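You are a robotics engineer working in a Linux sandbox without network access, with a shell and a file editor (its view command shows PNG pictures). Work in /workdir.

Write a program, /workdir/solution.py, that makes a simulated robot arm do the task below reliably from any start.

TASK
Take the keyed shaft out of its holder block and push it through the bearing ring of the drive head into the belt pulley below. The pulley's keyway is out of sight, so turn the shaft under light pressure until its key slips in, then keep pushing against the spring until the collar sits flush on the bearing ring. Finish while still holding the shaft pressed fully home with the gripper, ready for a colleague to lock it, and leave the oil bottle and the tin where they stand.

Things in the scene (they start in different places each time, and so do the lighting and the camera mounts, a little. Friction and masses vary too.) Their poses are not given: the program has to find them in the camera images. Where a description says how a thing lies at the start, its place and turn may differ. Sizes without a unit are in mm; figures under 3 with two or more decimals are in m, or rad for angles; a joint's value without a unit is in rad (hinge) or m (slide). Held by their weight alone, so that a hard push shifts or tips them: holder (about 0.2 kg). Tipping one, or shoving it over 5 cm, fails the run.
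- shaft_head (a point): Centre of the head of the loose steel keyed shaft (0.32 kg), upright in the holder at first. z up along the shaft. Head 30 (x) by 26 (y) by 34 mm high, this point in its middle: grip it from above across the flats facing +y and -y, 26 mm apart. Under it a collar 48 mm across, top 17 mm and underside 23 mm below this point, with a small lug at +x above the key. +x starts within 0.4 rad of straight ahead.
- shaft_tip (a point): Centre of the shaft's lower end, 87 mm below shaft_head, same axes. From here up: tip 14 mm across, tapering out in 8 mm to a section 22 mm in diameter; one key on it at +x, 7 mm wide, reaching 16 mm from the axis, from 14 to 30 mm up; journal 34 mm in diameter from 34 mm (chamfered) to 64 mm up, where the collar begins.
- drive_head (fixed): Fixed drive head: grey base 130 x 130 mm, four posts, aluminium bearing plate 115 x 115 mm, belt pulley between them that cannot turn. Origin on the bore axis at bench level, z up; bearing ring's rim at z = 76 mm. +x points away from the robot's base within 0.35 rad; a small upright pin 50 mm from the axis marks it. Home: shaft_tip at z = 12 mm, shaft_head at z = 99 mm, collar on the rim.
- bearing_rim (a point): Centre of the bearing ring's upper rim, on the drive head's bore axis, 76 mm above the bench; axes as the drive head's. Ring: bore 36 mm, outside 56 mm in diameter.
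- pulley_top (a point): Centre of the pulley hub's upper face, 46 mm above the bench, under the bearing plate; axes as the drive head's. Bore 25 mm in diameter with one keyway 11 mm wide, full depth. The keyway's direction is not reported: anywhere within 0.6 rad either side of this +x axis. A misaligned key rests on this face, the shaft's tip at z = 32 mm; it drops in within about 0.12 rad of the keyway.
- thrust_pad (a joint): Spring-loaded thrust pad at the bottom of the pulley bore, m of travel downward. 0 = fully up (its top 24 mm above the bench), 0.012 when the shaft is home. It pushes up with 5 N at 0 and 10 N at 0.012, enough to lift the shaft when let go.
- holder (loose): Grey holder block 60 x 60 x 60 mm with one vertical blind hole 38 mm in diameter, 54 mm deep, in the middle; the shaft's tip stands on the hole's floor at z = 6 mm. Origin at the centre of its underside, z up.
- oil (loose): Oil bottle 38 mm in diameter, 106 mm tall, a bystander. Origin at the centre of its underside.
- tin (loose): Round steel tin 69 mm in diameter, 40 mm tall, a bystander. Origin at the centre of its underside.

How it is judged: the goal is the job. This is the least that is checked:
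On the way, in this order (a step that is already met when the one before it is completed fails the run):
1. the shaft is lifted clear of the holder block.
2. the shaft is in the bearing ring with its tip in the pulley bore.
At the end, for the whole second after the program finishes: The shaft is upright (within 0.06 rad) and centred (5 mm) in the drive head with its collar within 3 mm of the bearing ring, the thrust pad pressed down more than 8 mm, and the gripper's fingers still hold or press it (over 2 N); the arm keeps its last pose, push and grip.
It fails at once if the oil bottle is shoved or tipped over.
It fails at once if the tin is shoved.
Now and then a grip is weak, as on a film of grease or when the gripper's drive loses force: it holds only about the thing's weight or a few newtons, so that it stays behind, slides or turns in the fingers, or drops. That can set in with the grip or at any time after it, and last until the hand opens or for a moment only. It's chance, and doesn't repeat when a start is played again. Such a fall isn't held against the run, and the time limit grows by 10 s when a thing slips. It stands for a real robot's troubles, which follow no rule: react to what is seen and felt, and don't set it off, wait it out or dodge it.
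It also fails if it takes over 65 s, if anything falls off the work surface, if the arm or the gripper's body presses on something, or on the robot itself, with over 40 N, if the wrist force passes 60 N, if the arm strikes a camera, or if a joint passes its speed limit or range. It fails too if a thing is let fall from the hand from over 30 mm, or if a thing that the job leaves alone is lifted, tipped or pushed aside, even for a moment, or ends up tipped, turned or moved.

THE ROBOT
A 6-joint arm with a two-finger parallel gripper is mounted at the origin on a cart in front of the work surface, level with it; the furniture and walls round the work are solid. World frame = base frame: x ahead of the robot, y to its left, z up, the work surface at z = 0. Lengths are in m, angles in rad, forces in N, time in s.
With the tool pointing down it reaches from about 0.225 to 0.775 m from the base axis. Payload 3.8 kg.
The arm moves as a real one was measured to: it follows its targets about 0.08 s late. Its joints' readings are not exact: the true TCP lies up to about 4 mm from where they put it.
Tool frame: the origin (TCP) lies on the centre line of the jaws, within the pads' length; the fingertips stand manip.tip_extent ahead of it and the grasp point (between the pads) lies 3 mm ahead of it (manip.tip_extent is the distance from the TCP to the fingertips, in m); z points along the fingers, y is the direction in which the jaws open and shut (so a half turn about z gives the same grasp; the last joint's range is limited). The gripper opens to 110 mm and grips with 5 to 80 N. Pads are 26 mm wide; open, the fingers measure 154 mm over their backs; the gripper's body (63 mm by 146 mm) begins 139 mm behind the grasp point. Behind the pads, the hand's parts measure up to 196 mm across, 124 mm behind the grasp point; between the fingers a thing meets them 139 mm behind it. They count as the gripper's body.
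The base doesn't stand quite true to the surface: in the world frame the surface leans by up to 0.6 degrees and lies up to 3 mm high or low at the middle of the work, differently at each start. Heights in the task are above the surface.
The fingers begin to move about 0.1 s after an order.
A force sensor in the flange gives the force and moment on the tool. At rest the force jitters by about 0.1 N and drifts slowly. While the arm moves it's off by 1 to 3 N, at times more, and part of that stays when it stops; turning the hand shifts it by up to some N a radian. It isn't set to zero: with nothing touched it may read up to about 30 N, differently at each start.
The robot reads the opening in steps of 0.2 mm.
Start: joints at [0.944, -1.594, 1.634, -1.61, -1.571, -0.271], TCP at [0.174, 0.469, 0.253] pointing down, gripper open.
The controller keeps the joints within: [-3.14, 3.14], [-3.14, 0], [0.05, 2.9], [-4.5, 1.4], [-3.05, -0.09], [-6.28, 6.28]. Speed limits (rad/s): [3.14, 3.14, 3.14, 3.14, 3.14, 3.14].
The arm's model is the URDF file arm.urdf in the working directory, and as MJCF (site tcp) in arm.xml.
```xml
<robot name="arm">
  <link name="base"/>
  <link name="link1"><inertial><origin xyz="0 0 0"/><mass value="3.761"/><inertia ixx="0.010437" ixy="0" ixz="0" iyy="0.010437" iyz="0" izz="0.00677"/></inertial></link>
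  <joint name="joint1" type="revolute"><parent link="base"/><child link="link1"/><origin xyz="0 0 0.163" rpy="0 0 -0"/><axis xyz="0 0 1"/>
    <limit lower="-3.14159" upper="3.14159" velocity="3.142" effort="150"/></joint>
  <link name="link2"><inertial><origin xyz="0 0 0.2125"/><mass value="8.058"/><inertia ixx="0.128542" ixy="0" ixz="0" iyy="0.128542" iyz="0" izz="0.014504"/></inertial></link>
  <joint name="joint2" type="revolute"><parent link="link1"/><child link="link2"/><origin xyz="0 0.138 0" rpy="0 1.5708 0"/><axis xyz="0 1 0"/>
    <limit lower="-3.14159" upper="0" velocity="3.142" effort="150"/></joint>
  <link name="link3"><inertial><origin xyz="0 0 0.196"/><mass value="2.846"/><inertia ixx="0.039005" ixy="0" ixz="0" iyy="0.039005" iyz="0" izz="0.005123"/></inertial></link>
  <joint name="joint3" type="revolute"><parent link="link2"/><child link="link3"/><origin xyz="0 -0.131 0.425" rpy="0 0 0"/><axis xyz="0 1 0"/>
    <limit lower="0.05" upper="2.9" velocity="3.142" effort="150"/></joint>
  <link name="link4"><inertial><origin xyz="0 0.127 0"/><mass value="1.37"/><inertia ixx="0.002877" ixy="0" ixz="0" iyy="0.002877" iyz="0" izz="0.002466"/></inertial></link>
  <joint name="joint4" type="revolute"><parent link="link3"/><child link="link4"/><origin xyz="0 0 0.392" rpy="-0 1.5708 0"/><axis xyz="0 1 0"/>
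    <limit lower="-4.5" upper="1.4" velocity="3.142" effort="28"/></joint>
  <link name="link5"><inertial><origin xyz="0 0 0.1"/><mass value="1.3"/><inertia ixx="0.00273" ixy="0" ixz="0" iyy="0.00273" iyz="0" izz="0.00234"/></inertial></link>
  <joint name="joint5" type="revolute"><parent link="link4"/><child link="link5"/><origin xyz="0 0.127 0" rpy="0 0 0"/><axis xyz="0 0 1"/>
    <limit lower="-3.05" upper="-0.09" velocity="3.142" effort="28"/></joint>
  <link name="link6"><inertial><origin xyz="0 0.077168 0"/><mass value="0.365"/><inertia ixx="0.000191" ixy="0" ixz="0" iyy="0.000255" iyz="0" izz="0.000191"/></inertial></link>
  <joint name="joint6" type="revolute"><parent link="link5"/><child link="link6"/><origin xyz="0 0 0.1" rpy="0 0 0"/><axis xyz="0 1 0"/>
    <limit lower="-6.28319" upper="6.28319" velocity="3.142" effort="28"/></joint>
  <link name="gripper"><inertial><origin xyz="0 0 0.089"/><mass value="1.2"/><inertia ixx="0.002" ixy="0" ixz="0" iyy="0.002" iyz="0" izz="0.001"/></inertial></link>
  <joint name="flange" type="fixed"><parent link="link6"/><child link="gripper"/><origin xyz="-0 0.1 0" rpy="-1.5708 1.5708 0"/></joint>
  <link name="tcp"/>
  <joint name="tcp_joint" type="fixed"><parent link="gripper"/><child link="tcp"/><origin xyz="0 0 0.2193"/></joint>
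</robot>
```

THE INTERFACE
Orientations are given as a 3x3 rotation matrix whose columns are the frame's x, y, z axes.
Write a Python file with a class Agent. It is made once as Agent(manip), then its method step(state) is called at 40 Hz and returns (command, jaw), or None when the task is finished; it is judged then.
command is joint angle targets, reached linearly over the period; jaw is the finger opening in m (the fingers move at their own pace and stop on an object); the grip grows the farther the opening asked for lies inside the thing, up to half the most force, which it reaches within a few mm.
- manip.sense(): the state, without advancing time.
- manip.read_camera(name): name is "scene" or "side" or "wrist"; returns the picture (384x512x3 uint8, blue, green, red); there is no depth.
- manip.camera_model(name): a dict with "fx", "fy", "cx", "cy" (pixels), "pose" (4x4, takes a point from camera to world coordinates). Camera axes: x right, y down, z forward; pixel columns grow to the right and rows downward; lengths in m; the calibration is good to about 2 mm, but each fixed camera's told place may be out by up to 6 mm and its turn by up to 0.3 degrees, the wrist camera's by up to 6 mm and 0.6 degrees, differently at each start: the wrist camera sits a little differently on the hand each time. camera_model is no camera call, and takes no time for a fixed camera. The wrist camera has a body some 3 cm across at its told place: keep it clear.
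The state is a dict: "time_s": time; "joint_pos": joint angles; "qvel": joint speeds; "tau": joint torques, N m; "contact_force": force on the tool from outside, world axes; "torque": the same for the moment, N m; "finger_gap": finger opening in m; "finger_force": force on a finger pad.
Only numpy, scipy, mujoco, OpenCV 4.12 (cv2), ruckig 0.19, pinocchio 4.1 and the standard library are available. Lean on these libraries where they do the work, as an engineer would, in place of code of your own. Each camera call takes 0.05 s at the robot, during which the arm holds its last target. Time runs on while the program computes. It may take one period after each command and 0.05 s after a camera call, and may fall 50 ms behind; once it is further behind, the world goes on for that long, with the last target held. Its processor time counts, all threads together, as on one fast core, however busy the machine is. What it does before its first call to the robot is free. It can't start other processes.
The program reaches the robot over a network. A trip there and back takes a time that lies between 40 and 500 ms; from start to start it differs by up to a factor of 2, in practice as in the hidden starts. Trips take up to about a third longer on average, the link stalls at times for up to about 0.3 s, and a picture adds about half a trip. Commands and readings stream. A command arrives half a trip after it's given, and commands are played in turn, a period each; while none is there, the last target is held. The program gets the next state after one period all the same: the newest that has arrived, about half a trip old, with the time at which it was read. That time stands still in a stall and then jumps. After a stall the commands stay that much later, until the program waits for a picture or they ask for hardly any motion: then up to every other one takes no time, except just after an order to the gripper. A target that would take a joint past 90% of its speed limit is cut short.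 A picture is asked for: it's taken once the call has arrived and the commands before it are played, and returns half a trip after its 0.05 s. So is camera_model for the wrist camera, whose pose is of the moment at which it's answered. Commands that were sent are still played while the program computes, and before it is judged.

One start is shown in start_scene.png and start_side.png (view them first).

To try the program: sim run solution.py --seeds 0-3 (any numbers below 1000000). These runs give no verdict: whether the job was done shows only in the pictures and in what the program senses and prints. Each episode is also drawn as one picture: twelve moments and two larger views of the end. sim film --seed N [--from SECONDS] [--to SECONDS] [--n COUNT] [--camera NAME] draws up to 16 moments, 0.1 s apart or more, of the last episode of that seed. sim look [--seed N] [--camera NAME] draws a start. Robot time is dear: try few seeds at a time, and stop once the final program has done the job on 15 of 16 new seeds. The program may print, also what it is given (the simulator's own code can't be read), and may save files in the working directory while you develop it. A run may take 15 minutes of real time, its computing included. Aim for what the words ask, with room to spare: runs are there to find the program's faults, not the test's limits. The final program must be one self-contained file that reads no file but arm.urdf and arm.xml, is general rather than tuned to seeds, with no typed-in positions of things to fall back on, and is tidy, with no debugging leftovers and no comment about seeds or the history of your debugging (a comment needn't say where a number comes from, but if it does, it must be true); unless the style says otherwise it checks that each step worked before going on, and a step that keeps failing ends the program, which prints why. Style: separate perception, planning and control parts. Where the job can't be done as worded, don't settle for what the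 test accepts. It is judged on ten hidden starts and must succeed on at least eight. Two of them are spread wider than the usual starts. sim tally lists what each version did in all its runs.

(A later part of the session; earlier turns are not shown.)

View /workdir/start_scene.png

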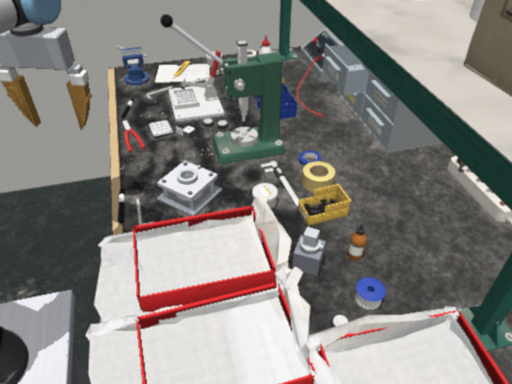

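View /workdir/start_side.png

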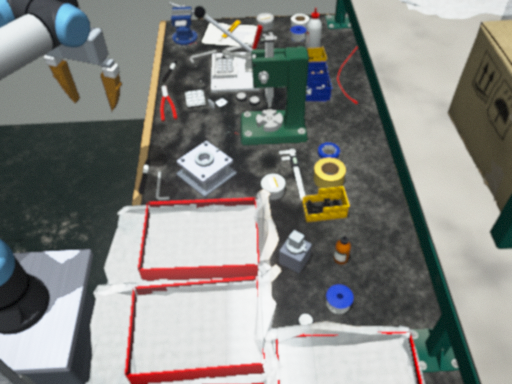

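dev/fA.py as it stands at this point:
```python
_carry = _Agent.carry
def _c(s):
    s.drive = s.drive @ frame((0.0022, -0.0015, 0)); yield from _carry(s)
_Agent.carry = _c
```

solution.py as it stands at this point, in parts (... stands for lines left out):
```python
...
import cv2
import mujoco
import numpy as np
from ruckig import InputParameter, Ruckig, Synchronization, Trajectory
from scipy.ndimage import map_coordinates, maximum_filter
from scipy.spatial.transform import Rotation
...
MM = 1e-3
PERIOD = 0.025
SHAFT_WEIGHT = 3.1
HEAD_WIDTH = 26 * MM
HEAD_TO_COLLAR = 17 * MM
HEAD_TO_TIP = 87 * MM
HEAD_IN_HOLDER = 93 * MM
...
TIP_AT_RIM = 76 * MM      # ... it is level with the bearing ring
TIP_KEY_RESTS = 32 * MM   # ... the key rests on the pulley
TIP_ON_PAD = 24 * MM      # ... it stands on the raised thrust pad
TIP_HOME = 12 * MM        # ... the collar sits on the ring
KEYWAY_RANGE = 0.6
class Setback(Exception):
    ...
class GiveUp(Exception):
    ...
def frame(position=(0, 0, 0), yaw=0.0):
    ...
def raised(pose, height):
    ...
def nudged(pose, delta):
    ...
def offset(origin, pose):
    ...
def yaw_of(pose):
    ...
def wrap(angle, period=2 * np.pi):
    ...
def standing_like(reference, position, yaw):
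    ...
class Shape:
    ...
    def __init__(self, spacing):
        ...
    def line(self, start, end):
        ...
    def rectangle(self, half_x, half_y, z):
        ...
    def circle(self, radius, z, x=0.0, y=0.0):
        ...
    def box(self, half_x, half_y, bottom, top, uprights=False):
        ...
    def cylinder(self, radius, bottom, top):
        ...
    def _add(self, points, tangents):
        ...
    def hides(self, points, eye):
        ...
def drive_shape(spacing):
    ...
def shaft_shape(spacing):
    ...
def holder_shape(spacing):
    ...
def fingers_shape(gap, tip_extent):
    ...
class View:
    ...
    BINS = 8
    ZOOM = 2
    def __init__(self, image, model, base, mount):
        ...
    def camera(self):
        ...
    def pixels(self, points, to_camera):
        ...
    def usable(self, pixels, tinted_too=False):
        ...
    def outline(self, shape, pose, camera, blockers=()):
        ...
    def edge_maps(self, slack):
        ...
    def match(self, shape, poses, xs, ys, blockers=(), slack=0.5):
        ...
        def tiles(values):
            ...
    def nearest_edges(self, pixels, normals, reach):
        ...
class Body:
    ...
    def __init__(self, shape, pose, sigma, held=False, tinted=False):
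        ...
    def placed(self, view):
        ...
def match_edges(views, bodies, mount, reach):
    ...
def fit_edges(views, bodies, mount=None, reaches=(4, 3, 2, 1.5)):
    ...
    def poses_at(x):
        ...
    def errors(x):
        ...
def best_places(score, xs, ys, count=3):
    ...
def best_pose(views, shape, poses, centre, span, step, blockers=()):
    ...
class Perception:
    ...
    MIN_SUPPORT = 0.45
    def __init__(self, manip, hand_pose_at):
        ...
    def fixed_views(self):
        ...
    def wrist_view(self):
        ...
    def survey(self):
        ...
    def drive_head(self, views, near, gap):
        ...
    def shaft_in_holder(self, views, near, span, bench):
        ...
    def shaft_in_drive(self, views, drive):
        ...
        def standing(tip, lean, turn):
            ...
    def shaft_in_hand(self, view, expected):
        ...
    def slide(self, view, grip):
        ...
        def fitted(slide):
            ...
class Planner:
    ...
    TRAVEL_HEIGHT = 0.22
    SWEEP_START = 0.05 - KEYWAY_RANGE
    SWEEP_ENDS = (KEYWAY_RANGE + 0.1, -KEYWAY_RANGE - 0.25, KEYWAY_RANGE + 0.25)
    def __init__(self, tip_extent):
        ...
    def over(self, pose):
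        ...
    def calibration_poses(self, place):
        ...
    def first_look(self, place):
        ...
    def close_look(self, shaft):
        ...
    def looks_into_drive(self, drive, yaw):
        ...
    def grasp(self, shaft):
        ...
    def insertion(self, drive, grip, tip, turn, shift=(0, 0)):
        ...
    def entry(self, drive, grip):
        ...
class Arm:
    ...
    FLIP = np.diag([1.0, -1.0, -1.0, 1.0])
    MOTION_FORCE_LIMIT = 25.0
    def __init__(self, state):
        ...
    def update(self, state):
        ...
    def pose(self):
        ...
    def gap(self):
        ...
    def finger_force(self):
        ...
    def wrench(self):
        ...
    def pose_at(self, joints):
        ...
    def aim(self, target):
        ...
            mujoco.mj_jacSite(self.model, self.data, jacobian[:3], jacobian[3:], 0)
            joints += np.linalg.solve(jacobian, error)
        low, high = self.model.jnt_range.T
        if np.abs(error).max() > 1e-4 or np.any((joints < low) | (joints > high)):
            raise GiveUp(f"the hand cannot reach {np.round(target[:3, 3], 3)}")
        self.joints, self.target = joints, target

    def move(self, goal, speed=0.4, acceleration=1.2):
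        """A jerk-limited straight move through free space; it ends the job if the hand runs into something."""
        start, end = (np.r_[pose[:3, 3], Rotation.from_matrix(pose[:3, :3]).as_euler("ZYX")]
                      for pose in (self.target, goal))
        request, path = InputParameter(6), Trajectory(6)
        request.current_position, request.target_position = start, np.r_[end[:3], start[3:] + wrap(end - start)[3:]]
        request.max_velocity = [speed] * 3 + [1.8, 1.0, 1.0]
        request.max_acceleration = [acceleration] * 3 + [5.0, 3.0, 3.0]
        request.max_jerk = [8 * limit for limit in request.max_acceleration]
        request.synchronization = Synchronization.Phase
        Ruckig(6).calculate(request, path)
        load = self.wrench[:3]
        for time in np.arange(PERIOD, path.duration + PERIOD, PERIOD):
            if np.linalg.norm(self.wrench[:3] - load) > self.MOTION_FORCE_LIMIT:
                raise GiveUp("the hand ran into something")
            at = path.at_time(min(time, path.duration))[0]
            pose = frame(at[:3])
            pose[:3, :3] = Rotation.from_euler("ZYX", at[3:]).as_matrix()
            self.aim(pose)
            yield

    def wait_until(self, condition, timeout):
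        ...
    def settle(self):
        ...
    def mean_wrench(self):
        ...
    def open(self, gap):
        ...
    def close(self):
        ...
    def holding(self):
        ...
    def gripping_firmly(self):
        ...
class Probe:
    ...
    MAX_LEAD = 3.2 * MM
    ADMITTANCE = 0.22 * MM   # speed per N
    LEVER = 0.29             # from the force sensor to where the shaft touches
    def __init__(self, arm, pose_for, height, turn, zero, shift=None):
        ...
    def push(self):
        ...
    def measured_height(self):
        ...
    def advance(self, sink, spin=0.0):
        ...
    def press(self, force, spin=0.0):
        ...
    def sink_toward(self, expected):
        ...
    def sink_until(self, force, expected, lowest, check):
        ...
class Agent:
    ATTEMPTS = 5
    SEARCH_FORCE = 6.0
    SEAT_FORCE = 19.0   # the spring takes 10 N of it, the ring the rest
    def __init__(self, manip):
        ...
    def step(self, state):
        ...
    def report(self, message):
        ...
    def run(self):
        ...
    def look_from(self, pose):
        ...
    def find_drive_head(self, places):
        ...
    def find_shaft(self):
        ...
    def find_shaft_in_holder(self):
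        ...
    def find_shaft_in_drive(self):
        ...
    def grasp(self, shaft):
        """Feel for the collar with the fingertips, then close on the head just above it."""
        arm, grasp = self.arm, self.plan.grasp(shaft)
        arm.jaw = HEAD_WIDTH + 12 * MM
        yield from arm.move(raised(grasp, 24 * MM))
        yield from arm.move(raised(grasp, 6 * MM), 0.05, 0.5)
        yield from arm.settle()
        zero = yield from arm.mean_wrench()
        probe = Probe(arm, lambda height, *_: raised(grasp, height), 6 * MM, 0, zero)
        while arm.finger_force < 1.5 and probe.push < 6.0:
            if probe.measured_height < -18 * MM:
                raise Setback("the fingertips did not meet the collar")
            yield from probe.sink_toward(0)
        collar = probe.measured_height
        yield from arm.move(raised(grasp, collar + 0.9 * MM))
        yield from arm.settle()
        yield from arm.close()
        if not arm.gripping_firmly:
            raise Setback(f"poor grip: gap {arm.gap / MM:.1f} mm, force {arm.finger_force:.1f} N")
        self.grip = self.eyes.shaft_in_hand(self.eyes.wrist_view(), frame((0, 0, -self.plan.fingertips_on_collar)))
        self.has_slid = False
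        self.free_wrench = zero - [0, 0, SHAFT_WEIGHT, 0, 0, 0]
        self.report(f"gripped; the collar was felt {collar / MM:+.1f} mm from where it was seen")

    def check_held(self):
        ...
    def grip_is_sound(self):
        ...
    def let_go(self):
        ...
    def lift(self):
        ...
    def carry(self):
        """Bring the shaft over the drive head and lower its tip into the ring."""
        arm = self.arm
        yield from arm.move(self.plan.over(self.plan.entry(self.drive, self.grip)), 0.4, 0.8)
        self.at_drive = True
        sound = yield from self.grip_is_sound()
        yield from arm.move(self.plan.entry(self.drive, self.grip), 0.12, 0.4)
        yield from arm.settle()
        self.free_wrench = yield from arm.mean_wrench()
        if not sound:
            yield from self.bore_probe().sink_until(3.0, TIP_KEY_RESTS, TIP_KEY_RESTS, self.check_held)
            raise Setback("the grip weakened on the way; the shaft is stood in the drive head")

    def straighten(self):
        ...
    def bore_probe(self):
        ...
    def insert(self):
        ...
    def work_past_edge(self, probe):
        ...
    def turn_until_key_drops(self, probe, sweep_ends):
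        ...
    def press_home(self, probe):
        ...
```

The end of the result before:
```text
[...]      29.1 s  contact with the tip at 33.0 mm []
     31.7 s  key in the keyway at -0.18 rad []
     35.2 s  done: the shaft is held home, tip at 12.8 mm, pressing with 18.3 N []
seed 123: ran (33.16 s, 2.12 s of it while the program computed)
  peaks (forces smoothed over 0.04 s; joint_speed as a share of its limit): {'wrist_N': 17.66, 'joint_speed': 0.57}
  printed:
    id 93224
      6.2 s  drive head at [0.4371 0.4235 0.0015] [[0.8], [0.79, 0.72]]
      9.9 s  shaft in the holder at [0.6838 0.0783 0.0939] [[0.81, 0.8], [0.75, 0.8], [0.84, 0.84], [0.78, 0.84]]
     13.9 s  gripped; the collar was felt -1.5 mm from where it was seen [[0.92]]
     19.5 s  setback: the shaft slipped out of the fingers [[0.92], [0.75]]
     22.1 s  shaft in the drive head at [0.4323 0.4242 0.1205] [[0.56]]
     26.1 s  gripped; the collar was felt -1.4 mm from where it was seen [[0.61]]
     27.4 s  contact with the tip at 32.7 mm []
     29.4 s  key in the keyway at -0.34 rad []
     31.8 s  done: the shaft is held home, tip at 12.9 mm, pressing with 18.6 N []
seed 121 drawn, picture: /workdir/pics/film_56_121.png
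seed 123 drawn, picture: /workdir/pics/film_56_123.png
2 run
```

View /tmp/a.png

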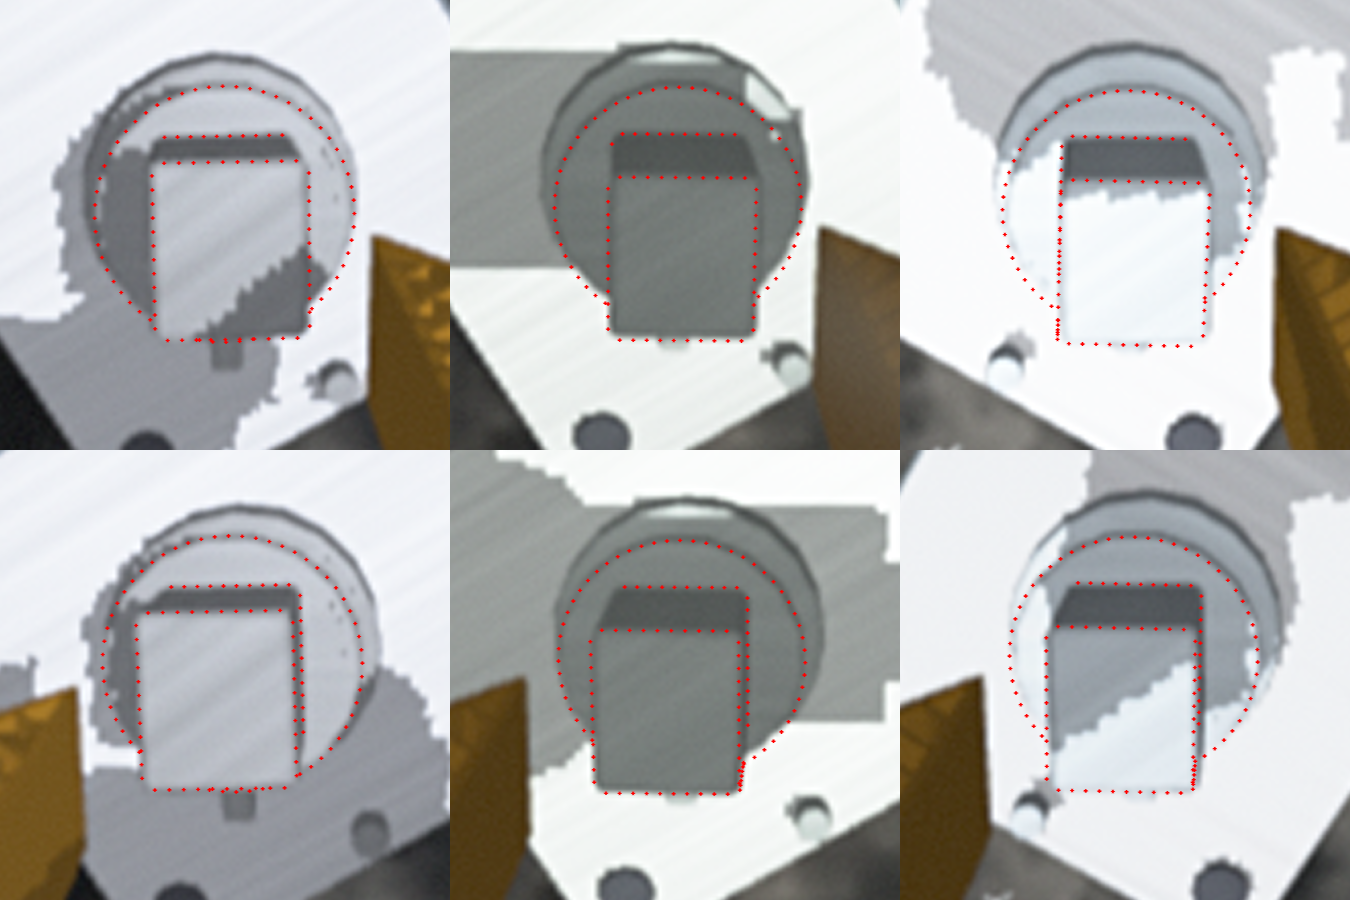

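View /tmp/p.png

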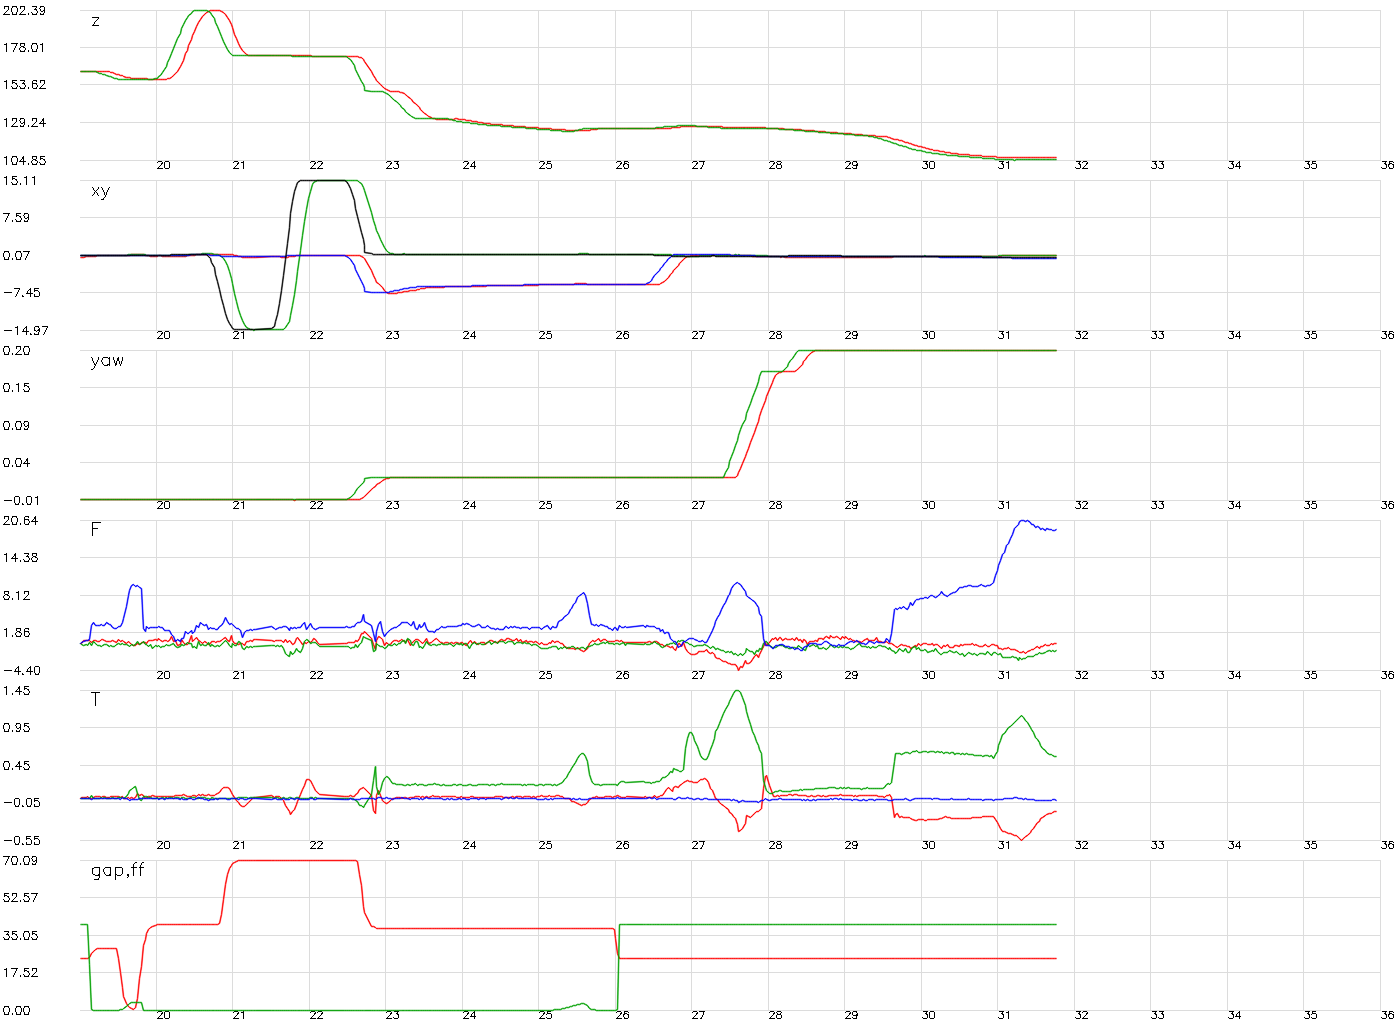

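```bash
cd /workdir; cat > /tmp/e.py <<'E'
exec(open('dev/ed.py').read())
rep('''        yield from arm.move(raised(grasp, 24 * MM))
        yield from arm.move(raised(grasp, 6 * MM), 0.05, 0.5)
''','''        yield from arm.move(raised(grasp, 45 * MM))
        yield from arm.move(raised(grasp, 6 * MM), 0.06, 0.5)
''')
rep("def move(self, goal, speed=0.4, acceleration=1.2):","def move(self, goal, speed=0.4, acceleration=1.2, check=lambda: None):")
rep('''"""A jerk-limited straight move through free space; it ends the job if the hand runs into something."""''','''"""A jerk-limited straight move through free space, calling check on the way."""''')
rep('''                raise GiveUp("the hand ran into something")
''','''                raise GiveUp("the hand ran into something")
            check()
''')
rep("self.plan.entry(self.drive, self.grip), 0.12, 0.4)","self.plan.entry(self.drive, self.grip), 0.12, 0.4, self.check_held)")
save()
E
python /tmp/e.py; sed -i 's/0.0022, -0.0015/0.0042, -0.0020/' dev/fA.py; cat solution.py dev/wrap.py dev/fA.py > dev/tryA.py; sim run dev/tryA.py --seeds 124; awk 'length>120{print FILENAME": "FNR": "length}' solution.py; sed -n '/^class Perception/,$p' solution.py
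```

```text
seed 124: ran (27.63 s, 2.1 s of it while the program computed)
  peaks (forces smoothed over 0.04 s; joint_speed as a share of its limit): {'wrist_N': 16.21, 'joint_speed': 0.57}
  printed:
    id 49021
      6.1 s  drive head at [ 0.4295  0.4418 -0.0013] [[0.86], [0.85, 0.68]]
     10.0 s  shaft in the holder at [0.6761 0.0873 0.0899] [[0.57, 0.6], [0.49, 0.6], [0.62, 0.6], [0.55, 0.59]]
     14.0 s  gripped; the collar was felt -1.4 mm from where it was seen [[0.88]]
     19.8 s  contact with the tip at 63.2 mm [[0.88], [0.84]]
     26.2 s  giving up: the shaft does not go into the bearing ring [[0.72]]
seed 124 drawn, picture: /workdir/pics/film_57_124.png
1 run
solution.py: 516: 121
solution.py: 891: 122
class Perception:
    """Finds the parts roughly in the fixed cameras, then exactly in the wrist camera."""
    MIN_SUPPORT = 0.45

    def __init__(self, manip, hand_pose_at):
        self.manip, self.hand_pose_at = manip, hand_pose_at
        self.lens = manip.camera_model("wrist")
        told = np.linalg.solve(hand_pose_at(manip.sense()["joint_pos"]), self.lens["pose"])
        self.mount = Body(None, told, [3 * MM] * 3 + [0.006] * 3)

    def fixed_views(self):
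        models = {name: self.manip.camera_model(name) for name in ("scene", "side")}
        return [View(self.manip.read_camera(name), model, np.eye(4), model["pose"]) for name, model in models.items()]

    def wrist_view(self):
        image = self.manip.read_camera("wrist")
        return View(image, self.lens, self.hand_pose_at(self.manip.sense()["joint_pos"]), self.mount.pose)

    def survey(self):
        """Likely places, best first, of the drive head and of the shaft in its holder, within the arm's reach."""
        xs, ys = np.arange(0.2, 0.8, 4 * MM), np.arange(-0.5, 0.7, 4 * MM)
        radius = np.hypot(*np.meshgrid(xs, ys, indexing="ij"))
        reachable = (radius > 0.225) & (radius < 0.8)
        drive, shaft, holder = drive_shape(10), shaft_shape(6), holder_shape(10)
        standing = frame((0, 0, HEAD_IN_HOLDER))
        quarter_turn = [frame(yaw=yaw) for yaw in np.arange(0, np.pi / 2, 0.11)]
        ahead = [standing @ frame(yaw=yaw) for yaw in np.linspace(-0.7, 0.7, 7)]
        drive_score = shaft_score = 0
        for view in self.fixed_views():
            plate = view.match(drive, quarter_turn, xs, ys, slack=0).max(0)
            head = view.match(shaft, ahead, xs, ys, slack=0).max(0)
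            block = view.match(holder, quarter_turn, xs, ys, [(shaft, standing)], slack=0).max(0)
            drive_score += maximum_filter(plate, 5)
            shaft_score += maximum_filter(head + maximum_filter(block, 2), 5)
        return best_places(drive_score * reachable, xs, ys), best_places(shaft_score * reachable, xs, ys)

    def drive_head(self, views, near, gap):
        """The drive head's pose, or None. The views differ by turns of the hand, which calibrates the camera."""
        bearing = np.arctan2(near[1], near[0])
        turns = [frame(yaw=bearing + turn) for turn in np.arange(-np.pi / 4, np.pi / 4, 0.03)]
        rough = [best_pose([view], drive_shape(8), turns, near, 30 * MM, 1.5 * MM) for view in views]
        start = frame(np.median([pose[:3, 3] for pose in rough], 0), np.median([yaw_of(pose) for pose in rough]))
        drive = Body(drive_shape(4), start, (0.02, 0.02, 4 * MM, 0.006, 0.006, 0.2))
        fingers = Body(fingers_shape(gap, self.manip.tip_extent), np.eye(4), [1e-4] * 6, held=True, tinted=True)
        fit_edges(views, [drive], self.mount, (14, 11, 8, 6, 4, 3))
        fit_edges(views, [drive, fingers], self.mount, (4, 3, 2, 1.5))
        if drive.support < self.MIN_SUPPORT:
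            self.mount.pose = self.mount.prior
            return None
        return drive.pose

    def shaft_in_holder(self, views, near, span, bench):
        """The pose of the shaft standing in its holder, or None; bench is the pose of something on the bench."""
        yaws = np.arctan2(near[1], near[0]) / 2 + np.arange(-0.9, 0.91, 0.05)
        floor = bench[2, 3] / 2
        head, block = shaft_shape(4), holder_shape(5)
        standing = frame((0, 0, floor + HEAD_IN_HOLDER))
        heads = [standing @ frame(yaw=yaw) for yaw in yaws]
        blocks = [frame((0, 0, floor), yaw) for yaw in np.arange(0, np.pi / 2, 0.05)]
        xs, ys = (centre + np.arange(-span, span, MM) for centre in near)
        head_score = sum(view.match(head, heads, xs, ys) for view in views).max(0)
        block_score = sum(view.match(block, blocks, xs, ys, [(head, standing)]) for view in views).max(0)
        i, j = np.unravel_index((head_score + maximum_filter(block_score, 5)).argmax(), head_score.shape)
        rough_head = best_pose(views, head, heads, (xs[i], ys[j]), MM, MM)
        rough_block = best_pose(views, block, blocks, (xs[i], ys[j]), 3 * MM, MM, [(head, standing)])
        shaft, holder = (Body(shape, standing_like(bench, pose[:3, 3], yaw_of(pose)),
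                              (0.01, 0.01, 4 * MM, 0.002, 0.002, 0.2))
                         for shape, pose in ((shaft_shape(2.5), rough_head), (holder_shape(4), rough_block)))
        fit_edges(views, [shaft, holder])
        if holder.support > self.MIN_SUPPORT:
            # The larger block tells the height better than the head does.
            shaft.prior = shaft.prior.copy()
            shaft.prior[2, 3], shaft.sigma[2] = holder.pose[2, 3] + HEAD_IN_HOLDER, 0.2 * MM
            fit_edges(views, [shaft, holder], reaches=(2, 1.5))
        # The block may be half hidden, so a clear shaft is enough.
        return shaft.pose if max(shaft.support, (shaft.support + holder.support) / 2) > self.MIN_SUPPORT else None

    def shaft_in_drive(self, views, drive):
        """The pose of the shaft standing loose in the drive head, or None.

        It stands upright on the thrust pad, or higher up on its key, leaning away from it. The pose is given
        at the higher level in both cases, and the true height is left to touch.
        """
        def standing(tip, lean, turn):
            pivot = 30 * MM
            return raised(nudged(drive @ frame((0, 0, tip + pivot), turn), (0, 0, 0, 0, -lean, 0)), HEAD_TO_TIP - pivot)

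        poses = [frame((*-drive[:2, 3], 0)) @ standing(tip, lean, turn)
                 for tip, lean in ((TIP_ON_PAD, 0), (TIP_KEY_RESTS, 0.075)) for turn in np.arange(-1.0, 1.01, 0.05)]
        rough = best_pose(views, shaft_shape(4), poses, drive[:2, 3], 2 * MM, MM)
        shaft = Body(shaft_shape(2.5), rough, (2 * MM, 2 * MM, 0.5 * MM, 0.015, 0.015, 0.1))
        fit_edges(views, [shaft])
        if shaft.support < self.MIN_SUPPORT:
            return None
        return raised(shaft.pose, TIP_KEY_RESTS + HEAD_TO_TIP - offset(drive, shaft.pose)[2])

    def shaft_in_hand(self, view, expected):
        """The pose in the hand of a shaft that has just been gripped at a depth known by touch."""
        shaft = Body(shaft_shape(2.5), expected, (MM, 0.3 * MM, 0.1 * MM, 0.001, 0.002, 0.003), held=True)
        fit_edges([view], [shaft], reaches=(3, 2, 1.5))
        return shaft.pose

    def slide(self, view, grip):
        """How far the shaft has slid down between the fingers since it was at grip; 0 unless that shows clearly."""
        def fitted(slide):
            shaft = Body(shaft_shape(2.5), raised(grip, -slide), (0.05 * MM, 0.05 * MM, MM, 1e-4, 1e-4, 1e-4), True)
            fit_edges([view], [shaft], reaches=(2, 1.5))
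            return shaft

        fits = [fitted(slide) for slide in np.arange(0, 28, 2) * MM]
        best = max(fits, key=lambda shaft: shaft.support)
        slide = grip[2, 3] - best.pose[2, 3]
        return slide if slide > 2.5 * MM and best.support > max(fits[0].support + 0.2, 0.35) else 0.0


# ---------------------------------------------------------------------------------------------- planning

class Planner:
    """Hand poses for each step.

    The hand works with its x axis along the shaft's, which keeps the wrist camera on the robot's side, away
    from the things at the back of the bench. It crosses the bench at one height, above the trays and the bottle.
    """
    TRAVEL_HEIGHT = 0.22
    SWEEP_START = 0.05 - KEYWAY_RANGE
    SWEEP_ENDS = (KEYWAY_RANGE + 0.1, -KEYWAY_RANGE - 0.25, KEYWAY_RANGE + 0.25)

    def __init__(self, tip_extent):
        self.fingertips_on_collar = tip_extent - HEAD_TO_COLLAR

    def over(self, pose):
        """The pose, moved along its z axis to the travel height."""
        return raised(pose, max(self.TRAVEL_HEIGHT - pose[2, 3], 0))

    def calibration_poses(self, place):
        """Three looks at the drive head at different turns of the hand, which turns a little short of it."""
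        bearing = np.arctan2(place[1], place[0])
        short = place * (1 - 0.04 / np.linalg.norm(place))
        return [frame((*short, 0.2), bearing - 2.6), frame((*short, 0.2), bearing - 1.3), frame((*place, 0.14), bearing)]

    def first_look(self, place):
        """A look at a shaft whose place is known only roughly, from the robot's side."""
        return frame((place[0] - 0.03, place[1], 0.19))

    def close_look(self, shaft):
        return raised(shaft, 52 * MM)

    def looks_into_drive(self, drive, yaw):
        """Two looks, from either side, at a shaft standing in the drive head."""
        resting = standing_like(drive, raised(drive, TIP_KEY_RESTS + HEAD_TO_TIP)[:3, 3], yaw)
        return [self.close_look(resting) @ frame((0, side, 0)) for side in (-15 * MM, 15 * MM)]

    def grasp(self, shaft):
        """Across the head's flats, as deep as the collar allows."""
        return raised(shaft, self.fingertips_on_collar)

    def insertion(self, drive, grip, tip, turn, shift=(0, 0)):
        """Puts the shaft, held at grip, on the bore's axis with its tip at the given height and its key at turn."""
        return drive @ frame((*shift, tip + HEAD_TO_TIP), turn) @ np.linalg.inv(grip)

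    def entry(self, drive, grip):
        """The tip inside the ring, the key still above it and turned to where the search for the keyway starts."""
        return self.insertion(drive, grip, TIP_AT_RIM - 7 * MM, self.SWEEP_START)


# ----------------------------------------------------------------------------------------------- control

class Arm:
    """Cartesian motion of the hand and the gripper. Motions are generators that yield once per period."""
    FLIP = np.diag([1.0, -1.0, -1.0, 1.0])
    MOTION_FORCE_LIMIT = 25.0

    def __init__(self, state):
        self.model = mujoco.MjModel.from_xml_path("arm.xml")
        self.data = mujoco.MjData(self.model)
        self.state, self.fresh = state, True
        self.joints = np.array(state["joint_pos"])
        self.target = self.pose_at(self.joints)
        self.jaw = state["finger_gap"]

    def update(self, state):
        self.fresh = state["time_s"] > self.state["time_s"]
        self.state = state

    @property
    def pose(self):
        return self.pose_at(self.state["joint_pos"])

    @property
    def gap(self):
        return self.state["finger_gap"]

    @property
    def finger_force(self):
        return self.state["finger_force"]

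    @property
    def wrench(self):
        """Force and moment in the hand's axes, which the sensor's offset turns with."""
        return (np.array([self.state["contact_force"], self.state["torque"]]) @ self.pose[:3, :3]).ravel()

    def pose_at(self, joints):
        self.data.qpos[:] = joints
        mujoco.mj_kinematics(self.model, self.data)
        pose = frame(self.data.site_xpos[0])
        pose[:3, :3] = self.data.site_xmat[0].reshape(3, 3)
        return pose @ self.FLIP

    def aim(self, target):
        """Set the joint targets for a hand pose close to the last one."""
        joints, jacobian = self.joints.copy(), np.zeros((6, 6))
        for _ in range(12):
            pose = self.pose_at(joints)
            turn = Rotation.from_matrix(target[:3, :3] @ pose[:3, :3].T).as_rotvec()
            error = np.r_[target[:3, 3] - pose[:3, 3], turn]
            if np.abs(error).max() < 1e-6:
                break
            mujoco.mj_comPos(self.model, self.data)
            mujoco.mj_jacSite(self.model, self.data, jacobian[:3], jacobian[3:], 0)
            joints += np.linalg.solve(jacobian, error)
        low, high = self.model.jnt_range.T
        if np.abs(error).max() > 1e-4 or np.any((joints < low) | (joints > high)):
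            raise GiveUp(f"the hand cannot reach {np.round(target[:3, 3], 3)}")
        self.joints, self.target = joints, target

    def move(self, goal, speed=0.4, acceleration=1.2, check=lambda: None):
        """A jerk-limited straight move through free space, calling check on the way."""
        start, end = (np.r_[pose[:3, 3], Rotation.from_matrix(pose[:3, :3]).as_euler("ZYX")]
                      for pose in (self.target, goal))
        request, path = InputParameter(6), Trajectory(6)
        request.current_position, request.target_position = start, np.r_[end[:3], start[3:] + wrap(end - start)[3:]]
        request.max_velocity = [speed] * 3 + [1.8, 1.0, 1.0]
        request.max_acceleration = [acceleration] * 3 + [5.0, 3.0, 3.0]
        request.max_jerk = [8 * limit for limit in request.max_acceleration]
        request.synchronization = Synchronization.Phase
        Ruckig(6).calculate(request, path)
        load = self.wrench[:3]
        for time in np.arange(PERIOD, path.duration + PERIOD, PERIOD):
            if np.linalg.norm(self.wrench[:3] - load) > self.MOTION_FORCE_LIMIT:
                raise GiveUp("the hand ran into something")
            check()
            at = path.at_time(min(time, path.duration))[0]
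            pose = frame(at[:3])
            pose[:3, :3] = Rotation.from_euler("ZYX", at[3:]).as_matrix()
            self.aim(pose)
            yield

    def wait_until(self, condition, timeout):
        for _ in range(round(timeout / PERIOD)):
            yield
            if condition():
                return

    def settle(self):
        """Wait until the readings show the arm at rest at its target."""
        yield from self.wait_until(lambda: np.abs(self.state["joint_pos"] - self.joints).max() < 1.5e-3
                                   and np.abs(self.state["qvel"]).max() < 0.008, 1.0)

    def mean_wrench(self):
        readings = []
        for _ in range(5):
            yield
            readings.append(self.wrench)
        return np.mean(readings, 0)

    def open(self, gap):
        self.jaw = gap
        yield from self.wait_until(lambda: self.gap > gap - 2 * MM, 1.5)

    def close(self):
        self.jaw = 0.0
        yield from self.wait_until(lambda: self.finger_force > 30, 1.2)
        for _ in range(round(0.1 / PERIOD)):
            yield

    @property
    def holding(self):
        return abs(self.gap - HEAD_WIDTH) < 5 * MM

    @property
    def gripping_firmly(self):
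        return self.holding and self.gap < HEAD_WIDTH + MM and self.finger_force > 20


class Probe:
    """Force-guided motion along an upright axis.

    pose_for(height, turn, shift) gives the hand's pose; given a shift, the probe also yields sideways.
    The arm gives by about 1 mm per 9 N, so never letting the target lead the measured height by more than
    MAX_LEAD bounds the force whatever the delay.
    """
    MAX_LEAD = 3.2 * MM
    ADMITTANCE = 0.22 * MM   # speed per N
    LEVER = 0.29             # from the force sensor to where the shaft touches

    def __init__(self, arm, pose_for, height, turn, zero, shift=None):
        self.arm, self.pose_for, self.zero = arm, pose_for, zero
        self.height, self.turn, self.shift = height, turn, shift

    @property
    def push(self):
        return self.arm.wrench[2] - self.zero[2]

    @property
    def measured_height(self):
        return self.height + offset(self.arm.target, self.arm.pose)[2]

    def advance(self, sink, spin=0.0):
        """One period of sinking and turning at the given speeds; nothing moves on stale readings."""
        if self.arm.fresh:
            lowest = min(self.height, self.measured_height - self.MAX_LEAD)
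            self.height = max(self.height - sink * PERIOD, lowest)
            self.turn += spin * PERIOD
            if self.shift is not None:
                # The moments tell the side force far more steadily than the force readings do.
                moment = (self.arm.wrench - self.zero)[3:5]
                side = frame(yaw=self.turn)[:2, :2] @ [-moment[1], moment[0]] / self.LEVER
                side *= max(0.0, 1 - 0.7 / (np.linalg.norm(side) + 1e-9))
                self.shift = np.clip(self.shift + self.ADMITTANCE * side * PERIOD, -5 * MM, 5 * MM)
            self.arm.aim(self.pose_for(self.height, self.turn, self.shift))
        yield

    def press(self, force, spin=0.0):
        """One period of pressing down with the given force."""
        yield from self.advance(self.ADMITTANCE * (force - self.push), spin)

    def sink_toward(self, expected):
        """One period of sinking, slowly near the height where contact is expected."""
        yield from self.advance(np.clip(2.0 * (self.height - expected), 4 * MM, 16 * MM))

    def sink_until(self, force, expected, lowest, check):
        """Sink until pushed back with the force, calling check on the way; False if lowest came first."""
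        while self.measured_height > lowest:
            check()
            if self.push > force:
                return True
            yield from self.sink_toward(expected)
        return False


# -------------------------------------------------------------------------------------------------- task

class Agent:
    ATTEMPTS = 5
    SEARCH_FORCE = 6.0
    SEAT_FORCE = 19.0   # the spring takes 10 N of it, the ring the rest

    def __init__(self, manip):
        self.arm = Arm(manip.sense())
        self.eyes = Perception(manip, self.arm.pose_at)
        self.plan = Planner(manip.tip_extent)
        self.drive = None         # pose of the drive head
        self.holder_places = []   # where the holder may be, likeliest first
        self.at_drive = False     # whether the shaft has been brought to the drive head
        self.grip = None          # pose of the shaft in the hand
        self.has_slid = False     # whether it has been seen to slide since it was gripped
        self.free_wrench = None   # the sensor's reading with the shaft hanging free in the hand
        self.script = self.run()

    def step(self, state):
        self.arm.update(state)
        try:
            next(self.script)
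        except StopIteration:
            return None
        except GiveUp as reason:
            self.report(f"giving up: {reason}")
            return None
        return self.arm.joints, self.arm.jaw

    def report(self, message):
        print(f"{self.arm.state['time_s']:5.1f} s  {message}")

    def run(self):
        drive_places, self.holder_places = self.eyes.survey()
        yield from self.find_drive_head(drive_places)
        for _ in range(self.ATTEMPTS):
            try:
                shaft = yield from self.find_shaft()
                yield from self.grasp(shaft)
                if self.at_drive:
                    yield from self.straighten()
                else:
                    yield from self.lift()
                    yield from self.carry()
                yield from self.insert()
                return
            except Setback as reason:
                self.report(f"setback: {reason}")
                yield from self.let_go()
        raise GiveUp(f"no success in {self.ATTEMPTS} attempts")

    # Finding things

    def look_from(self, pose):
        """Take a wrist picture from the pose, going there at the travel height unless it is close by."""
        if np.linalg.norm(offset(self.arm.target, pose)[:2]) > 0.06:
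            yield from self.arm.move(self.plan.over(self.arm.target))
        yield from self.arm.move(pose)
        yield from self.arm.settle()
        return self.eyes.wrist_view()

    def find_drive_head(self, places):
        for place in places:
            views = []
            for pose in self.plan.calibration_poses(place):
                views.append((yield from self.look_from(pose)))
            self.drive = self.eyes.drive_head(views, place, self.arm.gap)
            if self.drive is not None:
                self.report(f"drive head at {np.round(self.drive[:3, 3], 4)}")
                return
        raise GiveUp("the drive head was not found")

    def find_shaft(self):
        self.arm.jaw = 70 * MM
        shaft = (yield from self.find_shaft_in_drive()) if self.at_drive else None
        if shaft is None:
            self.at_drive = False
            shaft = yield from self.find_shaft_in_holder()
        if shaft is None:
            raise GiveUp("the shaft is not standing in the holder or in the drive head")
        self.report(f"shaft in the {'drive head' if self.at_drive else 'holder'} at {np.round(shaft[:3, 3], 4)}")
        return shaft

    def find_shaft_in_holder(self):
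        for place in self.holder_places:
            views = [(yield from self.look_from(self.plan.first_look(place)))]
            shaft = self.eyes.shaft_in_holder(views, place, 25 * MM, self.drive)
            if shaft is not None:
                views.append((yield from self.look_from(self.plan.close_look(shaft))))
                shaft = self.eyes.shaft_in_holder(views, shaft[:2, 3], 6 * MM, self.drive)
            if shaft is not None:
                self.holder_places = [shaft[:2, 3]]
                return shaft
        return None

    def find_shaft_in_drive(self):
        views = []
        for pose in self.plan.looks_into_drive(self.drive, yaw_of(self.arm.target)):
            views.append((yield from self.look_from(pose)))
        return self.eyes.shaft_in_drive(views, self.drive)

    # Holding the shaft

    def grasp(self, shaft):
        """Feel for the collar with the fingertips, then close on the head just above it."""
        arm, grasp = self.arm, self.plan.grasp(shaft)
        arm.jaw = HEAD_WIDTH + 12 * MM
        yield from arm.move(raised(grasp, 45 * MM))
        yield from arm.move(raised(grasp, 6 * MM), 0.06, 0.5)
        yield from arm.settle()
        zero = yield from arm.mean_wrench()
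        probe = Probe(arm, lambda height, *_: raised(grasp, height), 6 * MM, 0, zero)
        while arm.finger_force < 1.5 and probe.push < 6.0:
            if probe.measured_height < -18 * MM:
                raise Setback("the fingertips did not meet the collar")
            yield from probe.sink_toward(0)
        collar = probe.measured_height
        yield from arm.move(raised(grasp, collar + 0.9 * MM))
        yield from arm.settle()
        yield from arm.close()
        if not arm.gripping_firmly:
            raise Setback(f"poor grip: gap {arm.gap / MM:.1f} mm, force {arm.finger_force:.1f} N")
        self.grip = self.eyes.shaft_in_hand(self.eyes.wrist_view(), frame((0, 0, -self.plan.fingertips_on_collar)))
        self.has_slid = False
        self.free_wrench = zero - [0, 0, SHAFT_WEIGHT, 0, 0, 0]
        self.report(f"gripped; the collar was felt {collar / MM:+.1f} mm from where it was seen")

    def check_held(self):
        if not self.arm.holding:
            raise Setback("the shaft slipped out of the fingers")

    def grip_is_sound(self):
        """Look whether the shaft has slid in the fingers, and allow for it if so."""
        yield from self.arm.settle()
        self.check_held()
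        slide = self.eyes.slide(self.eyes.wrist_view(), self.grip)
        if slide:
            self.report(f"the shaft has slid {slide / MM:.0f} mm in the fingers")
            self.grip, self.has_slid = raised(self.grip, -slide), True
        return self.arm.gripping_firmly and not self.has_slid

    def let_go(self):
        yield from self.arm.open(HEAD_WIDTH + 14 * MM)
        yield from self.arm.move(raised(self.arm.target, 45 * MM), 0.15, 0.6)

    def lift(self):
        """Lift the shaft, checking the grip while its tip is still in the hole, where it can be put back."""
        arm, start = self.arm, self.arm.target
        yield from arm.move(raised(start, 20 * MM), 0.1, 0.4)
        if not (yield from self.grip_is_sound()):
            slide = -self.plan.fingertips_on_collar - self.grip[2, 3]
            yield from arm.move(raised(start, min(slide + MM, 20 * MM)), 0.05, 0.4)
            raise Setback("the grip did not hold when lifting")
        yield from arm.move(self.plan.over(start), 0.25, 0.5)
        self.check_held()

    def carry(self):
        """Bring the shaft over the drive head and lower its tip into the ring."""
        arm = self.arm
        yield from arm.move(self.plan.over(self.plan.entry(self.drive, self.grip)), 0.4, 0.8)
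        self.at_drive = True
        sound = yield from self.grip_is_sound()
        yield from arm.move(self.plan.entry(self.drive, self.grip), 0.12, 0.4, self.check_held)
        yield from arm.settle()
        self.free_wrench = yield from arm.mean_wrench()
        if not sound:
            yield from self.bore_probe().sink_until(3.0, TIP_KEY_RESTS, TIP_KEY_RESTS, self.check_held)
            raise Setback("the grip weakened on the way; the shaft is stood in the drive head")

    def straighten(self):
        """Stand a shaft that was gripped inside the drive head on the bore's axis."""
        probe = self.bore_probe()
        yield from self.arm.move(self.plan.insertion(self.drive, self.grip, probe.height + 2 * MM, probe.turn), 0.02, 0.2)
        yield from self.arm.settle()

    # Inserting it

    def bore_probe(self):
        """A probe along the bore whose height is that of the shaft's tip, and whose turn is that of its key."""
        grip = self.grip
        here = offset(self.drive, self.arm.target @ grip)
        return Probe(self.arm, lambda *where: self.plan.insertion(self.drive, grip, *where),
                     here[2] - HEAD_TO_TIP, here[5], self.free_wrench, shift=here[:2])

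    def insert(self):
        probe = self.bore_probe()
        sweep_ends = list(self.plan.SWEEP_ENDS)
        for _ in range(6):
            if not (yield from probe.sink_until(self.SEARCH_FORCE, TIP_KEY_RESTS, TIP_KEY_RESTS - 5 * MM,
                                                self.check_held)):
                self.report(f"key in the keyway at {probe.turn:+.2f} rad")
                yield from self.press_home(probe)
                return
            self.report(f"contact with the tip at {probe.measured_height / MM:.1f} mm")
            if probe.measured_height < TIP_KEY_RESTS + 5 * MM:
                yield from self.turn_until_key_drops(probe, sweep_ends)
            elif (yield from self.grip_is_sound()):
                yield from self.work_past_edge(probe)
            else:
                raise Setback("the shaft slid down into the drive head")
        raise Setback("the shaft keeps catching")

    def work_past_edge(self, probe):
        """The key or the journal has caught on the ring: spiral outward under light pressure until it gives."""
        caught_at, centre = probe.measured_height, probe.shift
        for time in np.arange(0, 6, PERIOD):
            self.check_held()
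            if probe.measured_height < caught_at - 2 * MM:
                return
            probe.shift = centre + 0.6 * MM * time * np.array([np.cos(4 * time), np.sin(4 * time)])
            yield from probe.press(self.SEARCH_FORCE)
        raise GiveUp("the shaft does not go into the bearing ring")

    def turn_until_key_drops(self, probe, sweep_ends):
        """Turn the shaft under light pressure; the turning dies away as the pulley stops bearing the key."""
        borne_at = probe.measured_height
        for _ in range(round(20 / PERIOD)):
            self.check_held()
            if abs(sweep_ends[0] - probe.turn) < 0.01:
                sweep_ends.pop(0)
                if not sweep_ends:
                    break
            direction = np.sign(sweep_ends[0] - probe.turn)
            if probe.measured_height < borne_at - 0.8 * MM:
                # The key has entered at one side of the keyway: bring it toward the middle as it sinks.
                for _ in range(round(0.2 / PERIOD)):
                    yield from probe.advance(4 * MM, direction * 0.15)
                return
            support = np.clip((probe.push - 1.0) / 3.0, 0, 1)
            if support == 1:
                borne_at = probe.measured_height
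            yield from probe.press(self.SEARCH_FORCE * (2 - support), direction * 0.3 * support)
        raise Setback("the keyway was not found")

    def press_home(self, probe):
        """Push through the spring until the collar bears on the ring, and make sure that it does."""
        if not (yield from probe.sink_until(self.SEAT_FORCE - 3, TIP_HOME, TIP_HOME - 8 * MM, self.check_held)):
            raise Setback("the collar did not meet the ring")
        for _ in range(round(0.6 / PERIOD)):
            yield from probe.press(self.SEAT_FORCE)
        yield from self.arm.settle()
        self.check_held()
        status = f"tip at {probe.measured_height / MM:.1f} mm, pressing with {probe.push:.1f} N"
        seated = probe.measured_height < TIP_HOME + 3 * MM and probe.push > self.SEAT_FORCE - 5
        if not (seated and self.arm.gripping_firmly):
            yield from self.arm.move(raised(self.arm.target, 10 * MM), 0.03, 0.4)
            raise Setback(f"not held firmly home: {status}")
        self.report(f"done: the shaft is held home, {status}")
```

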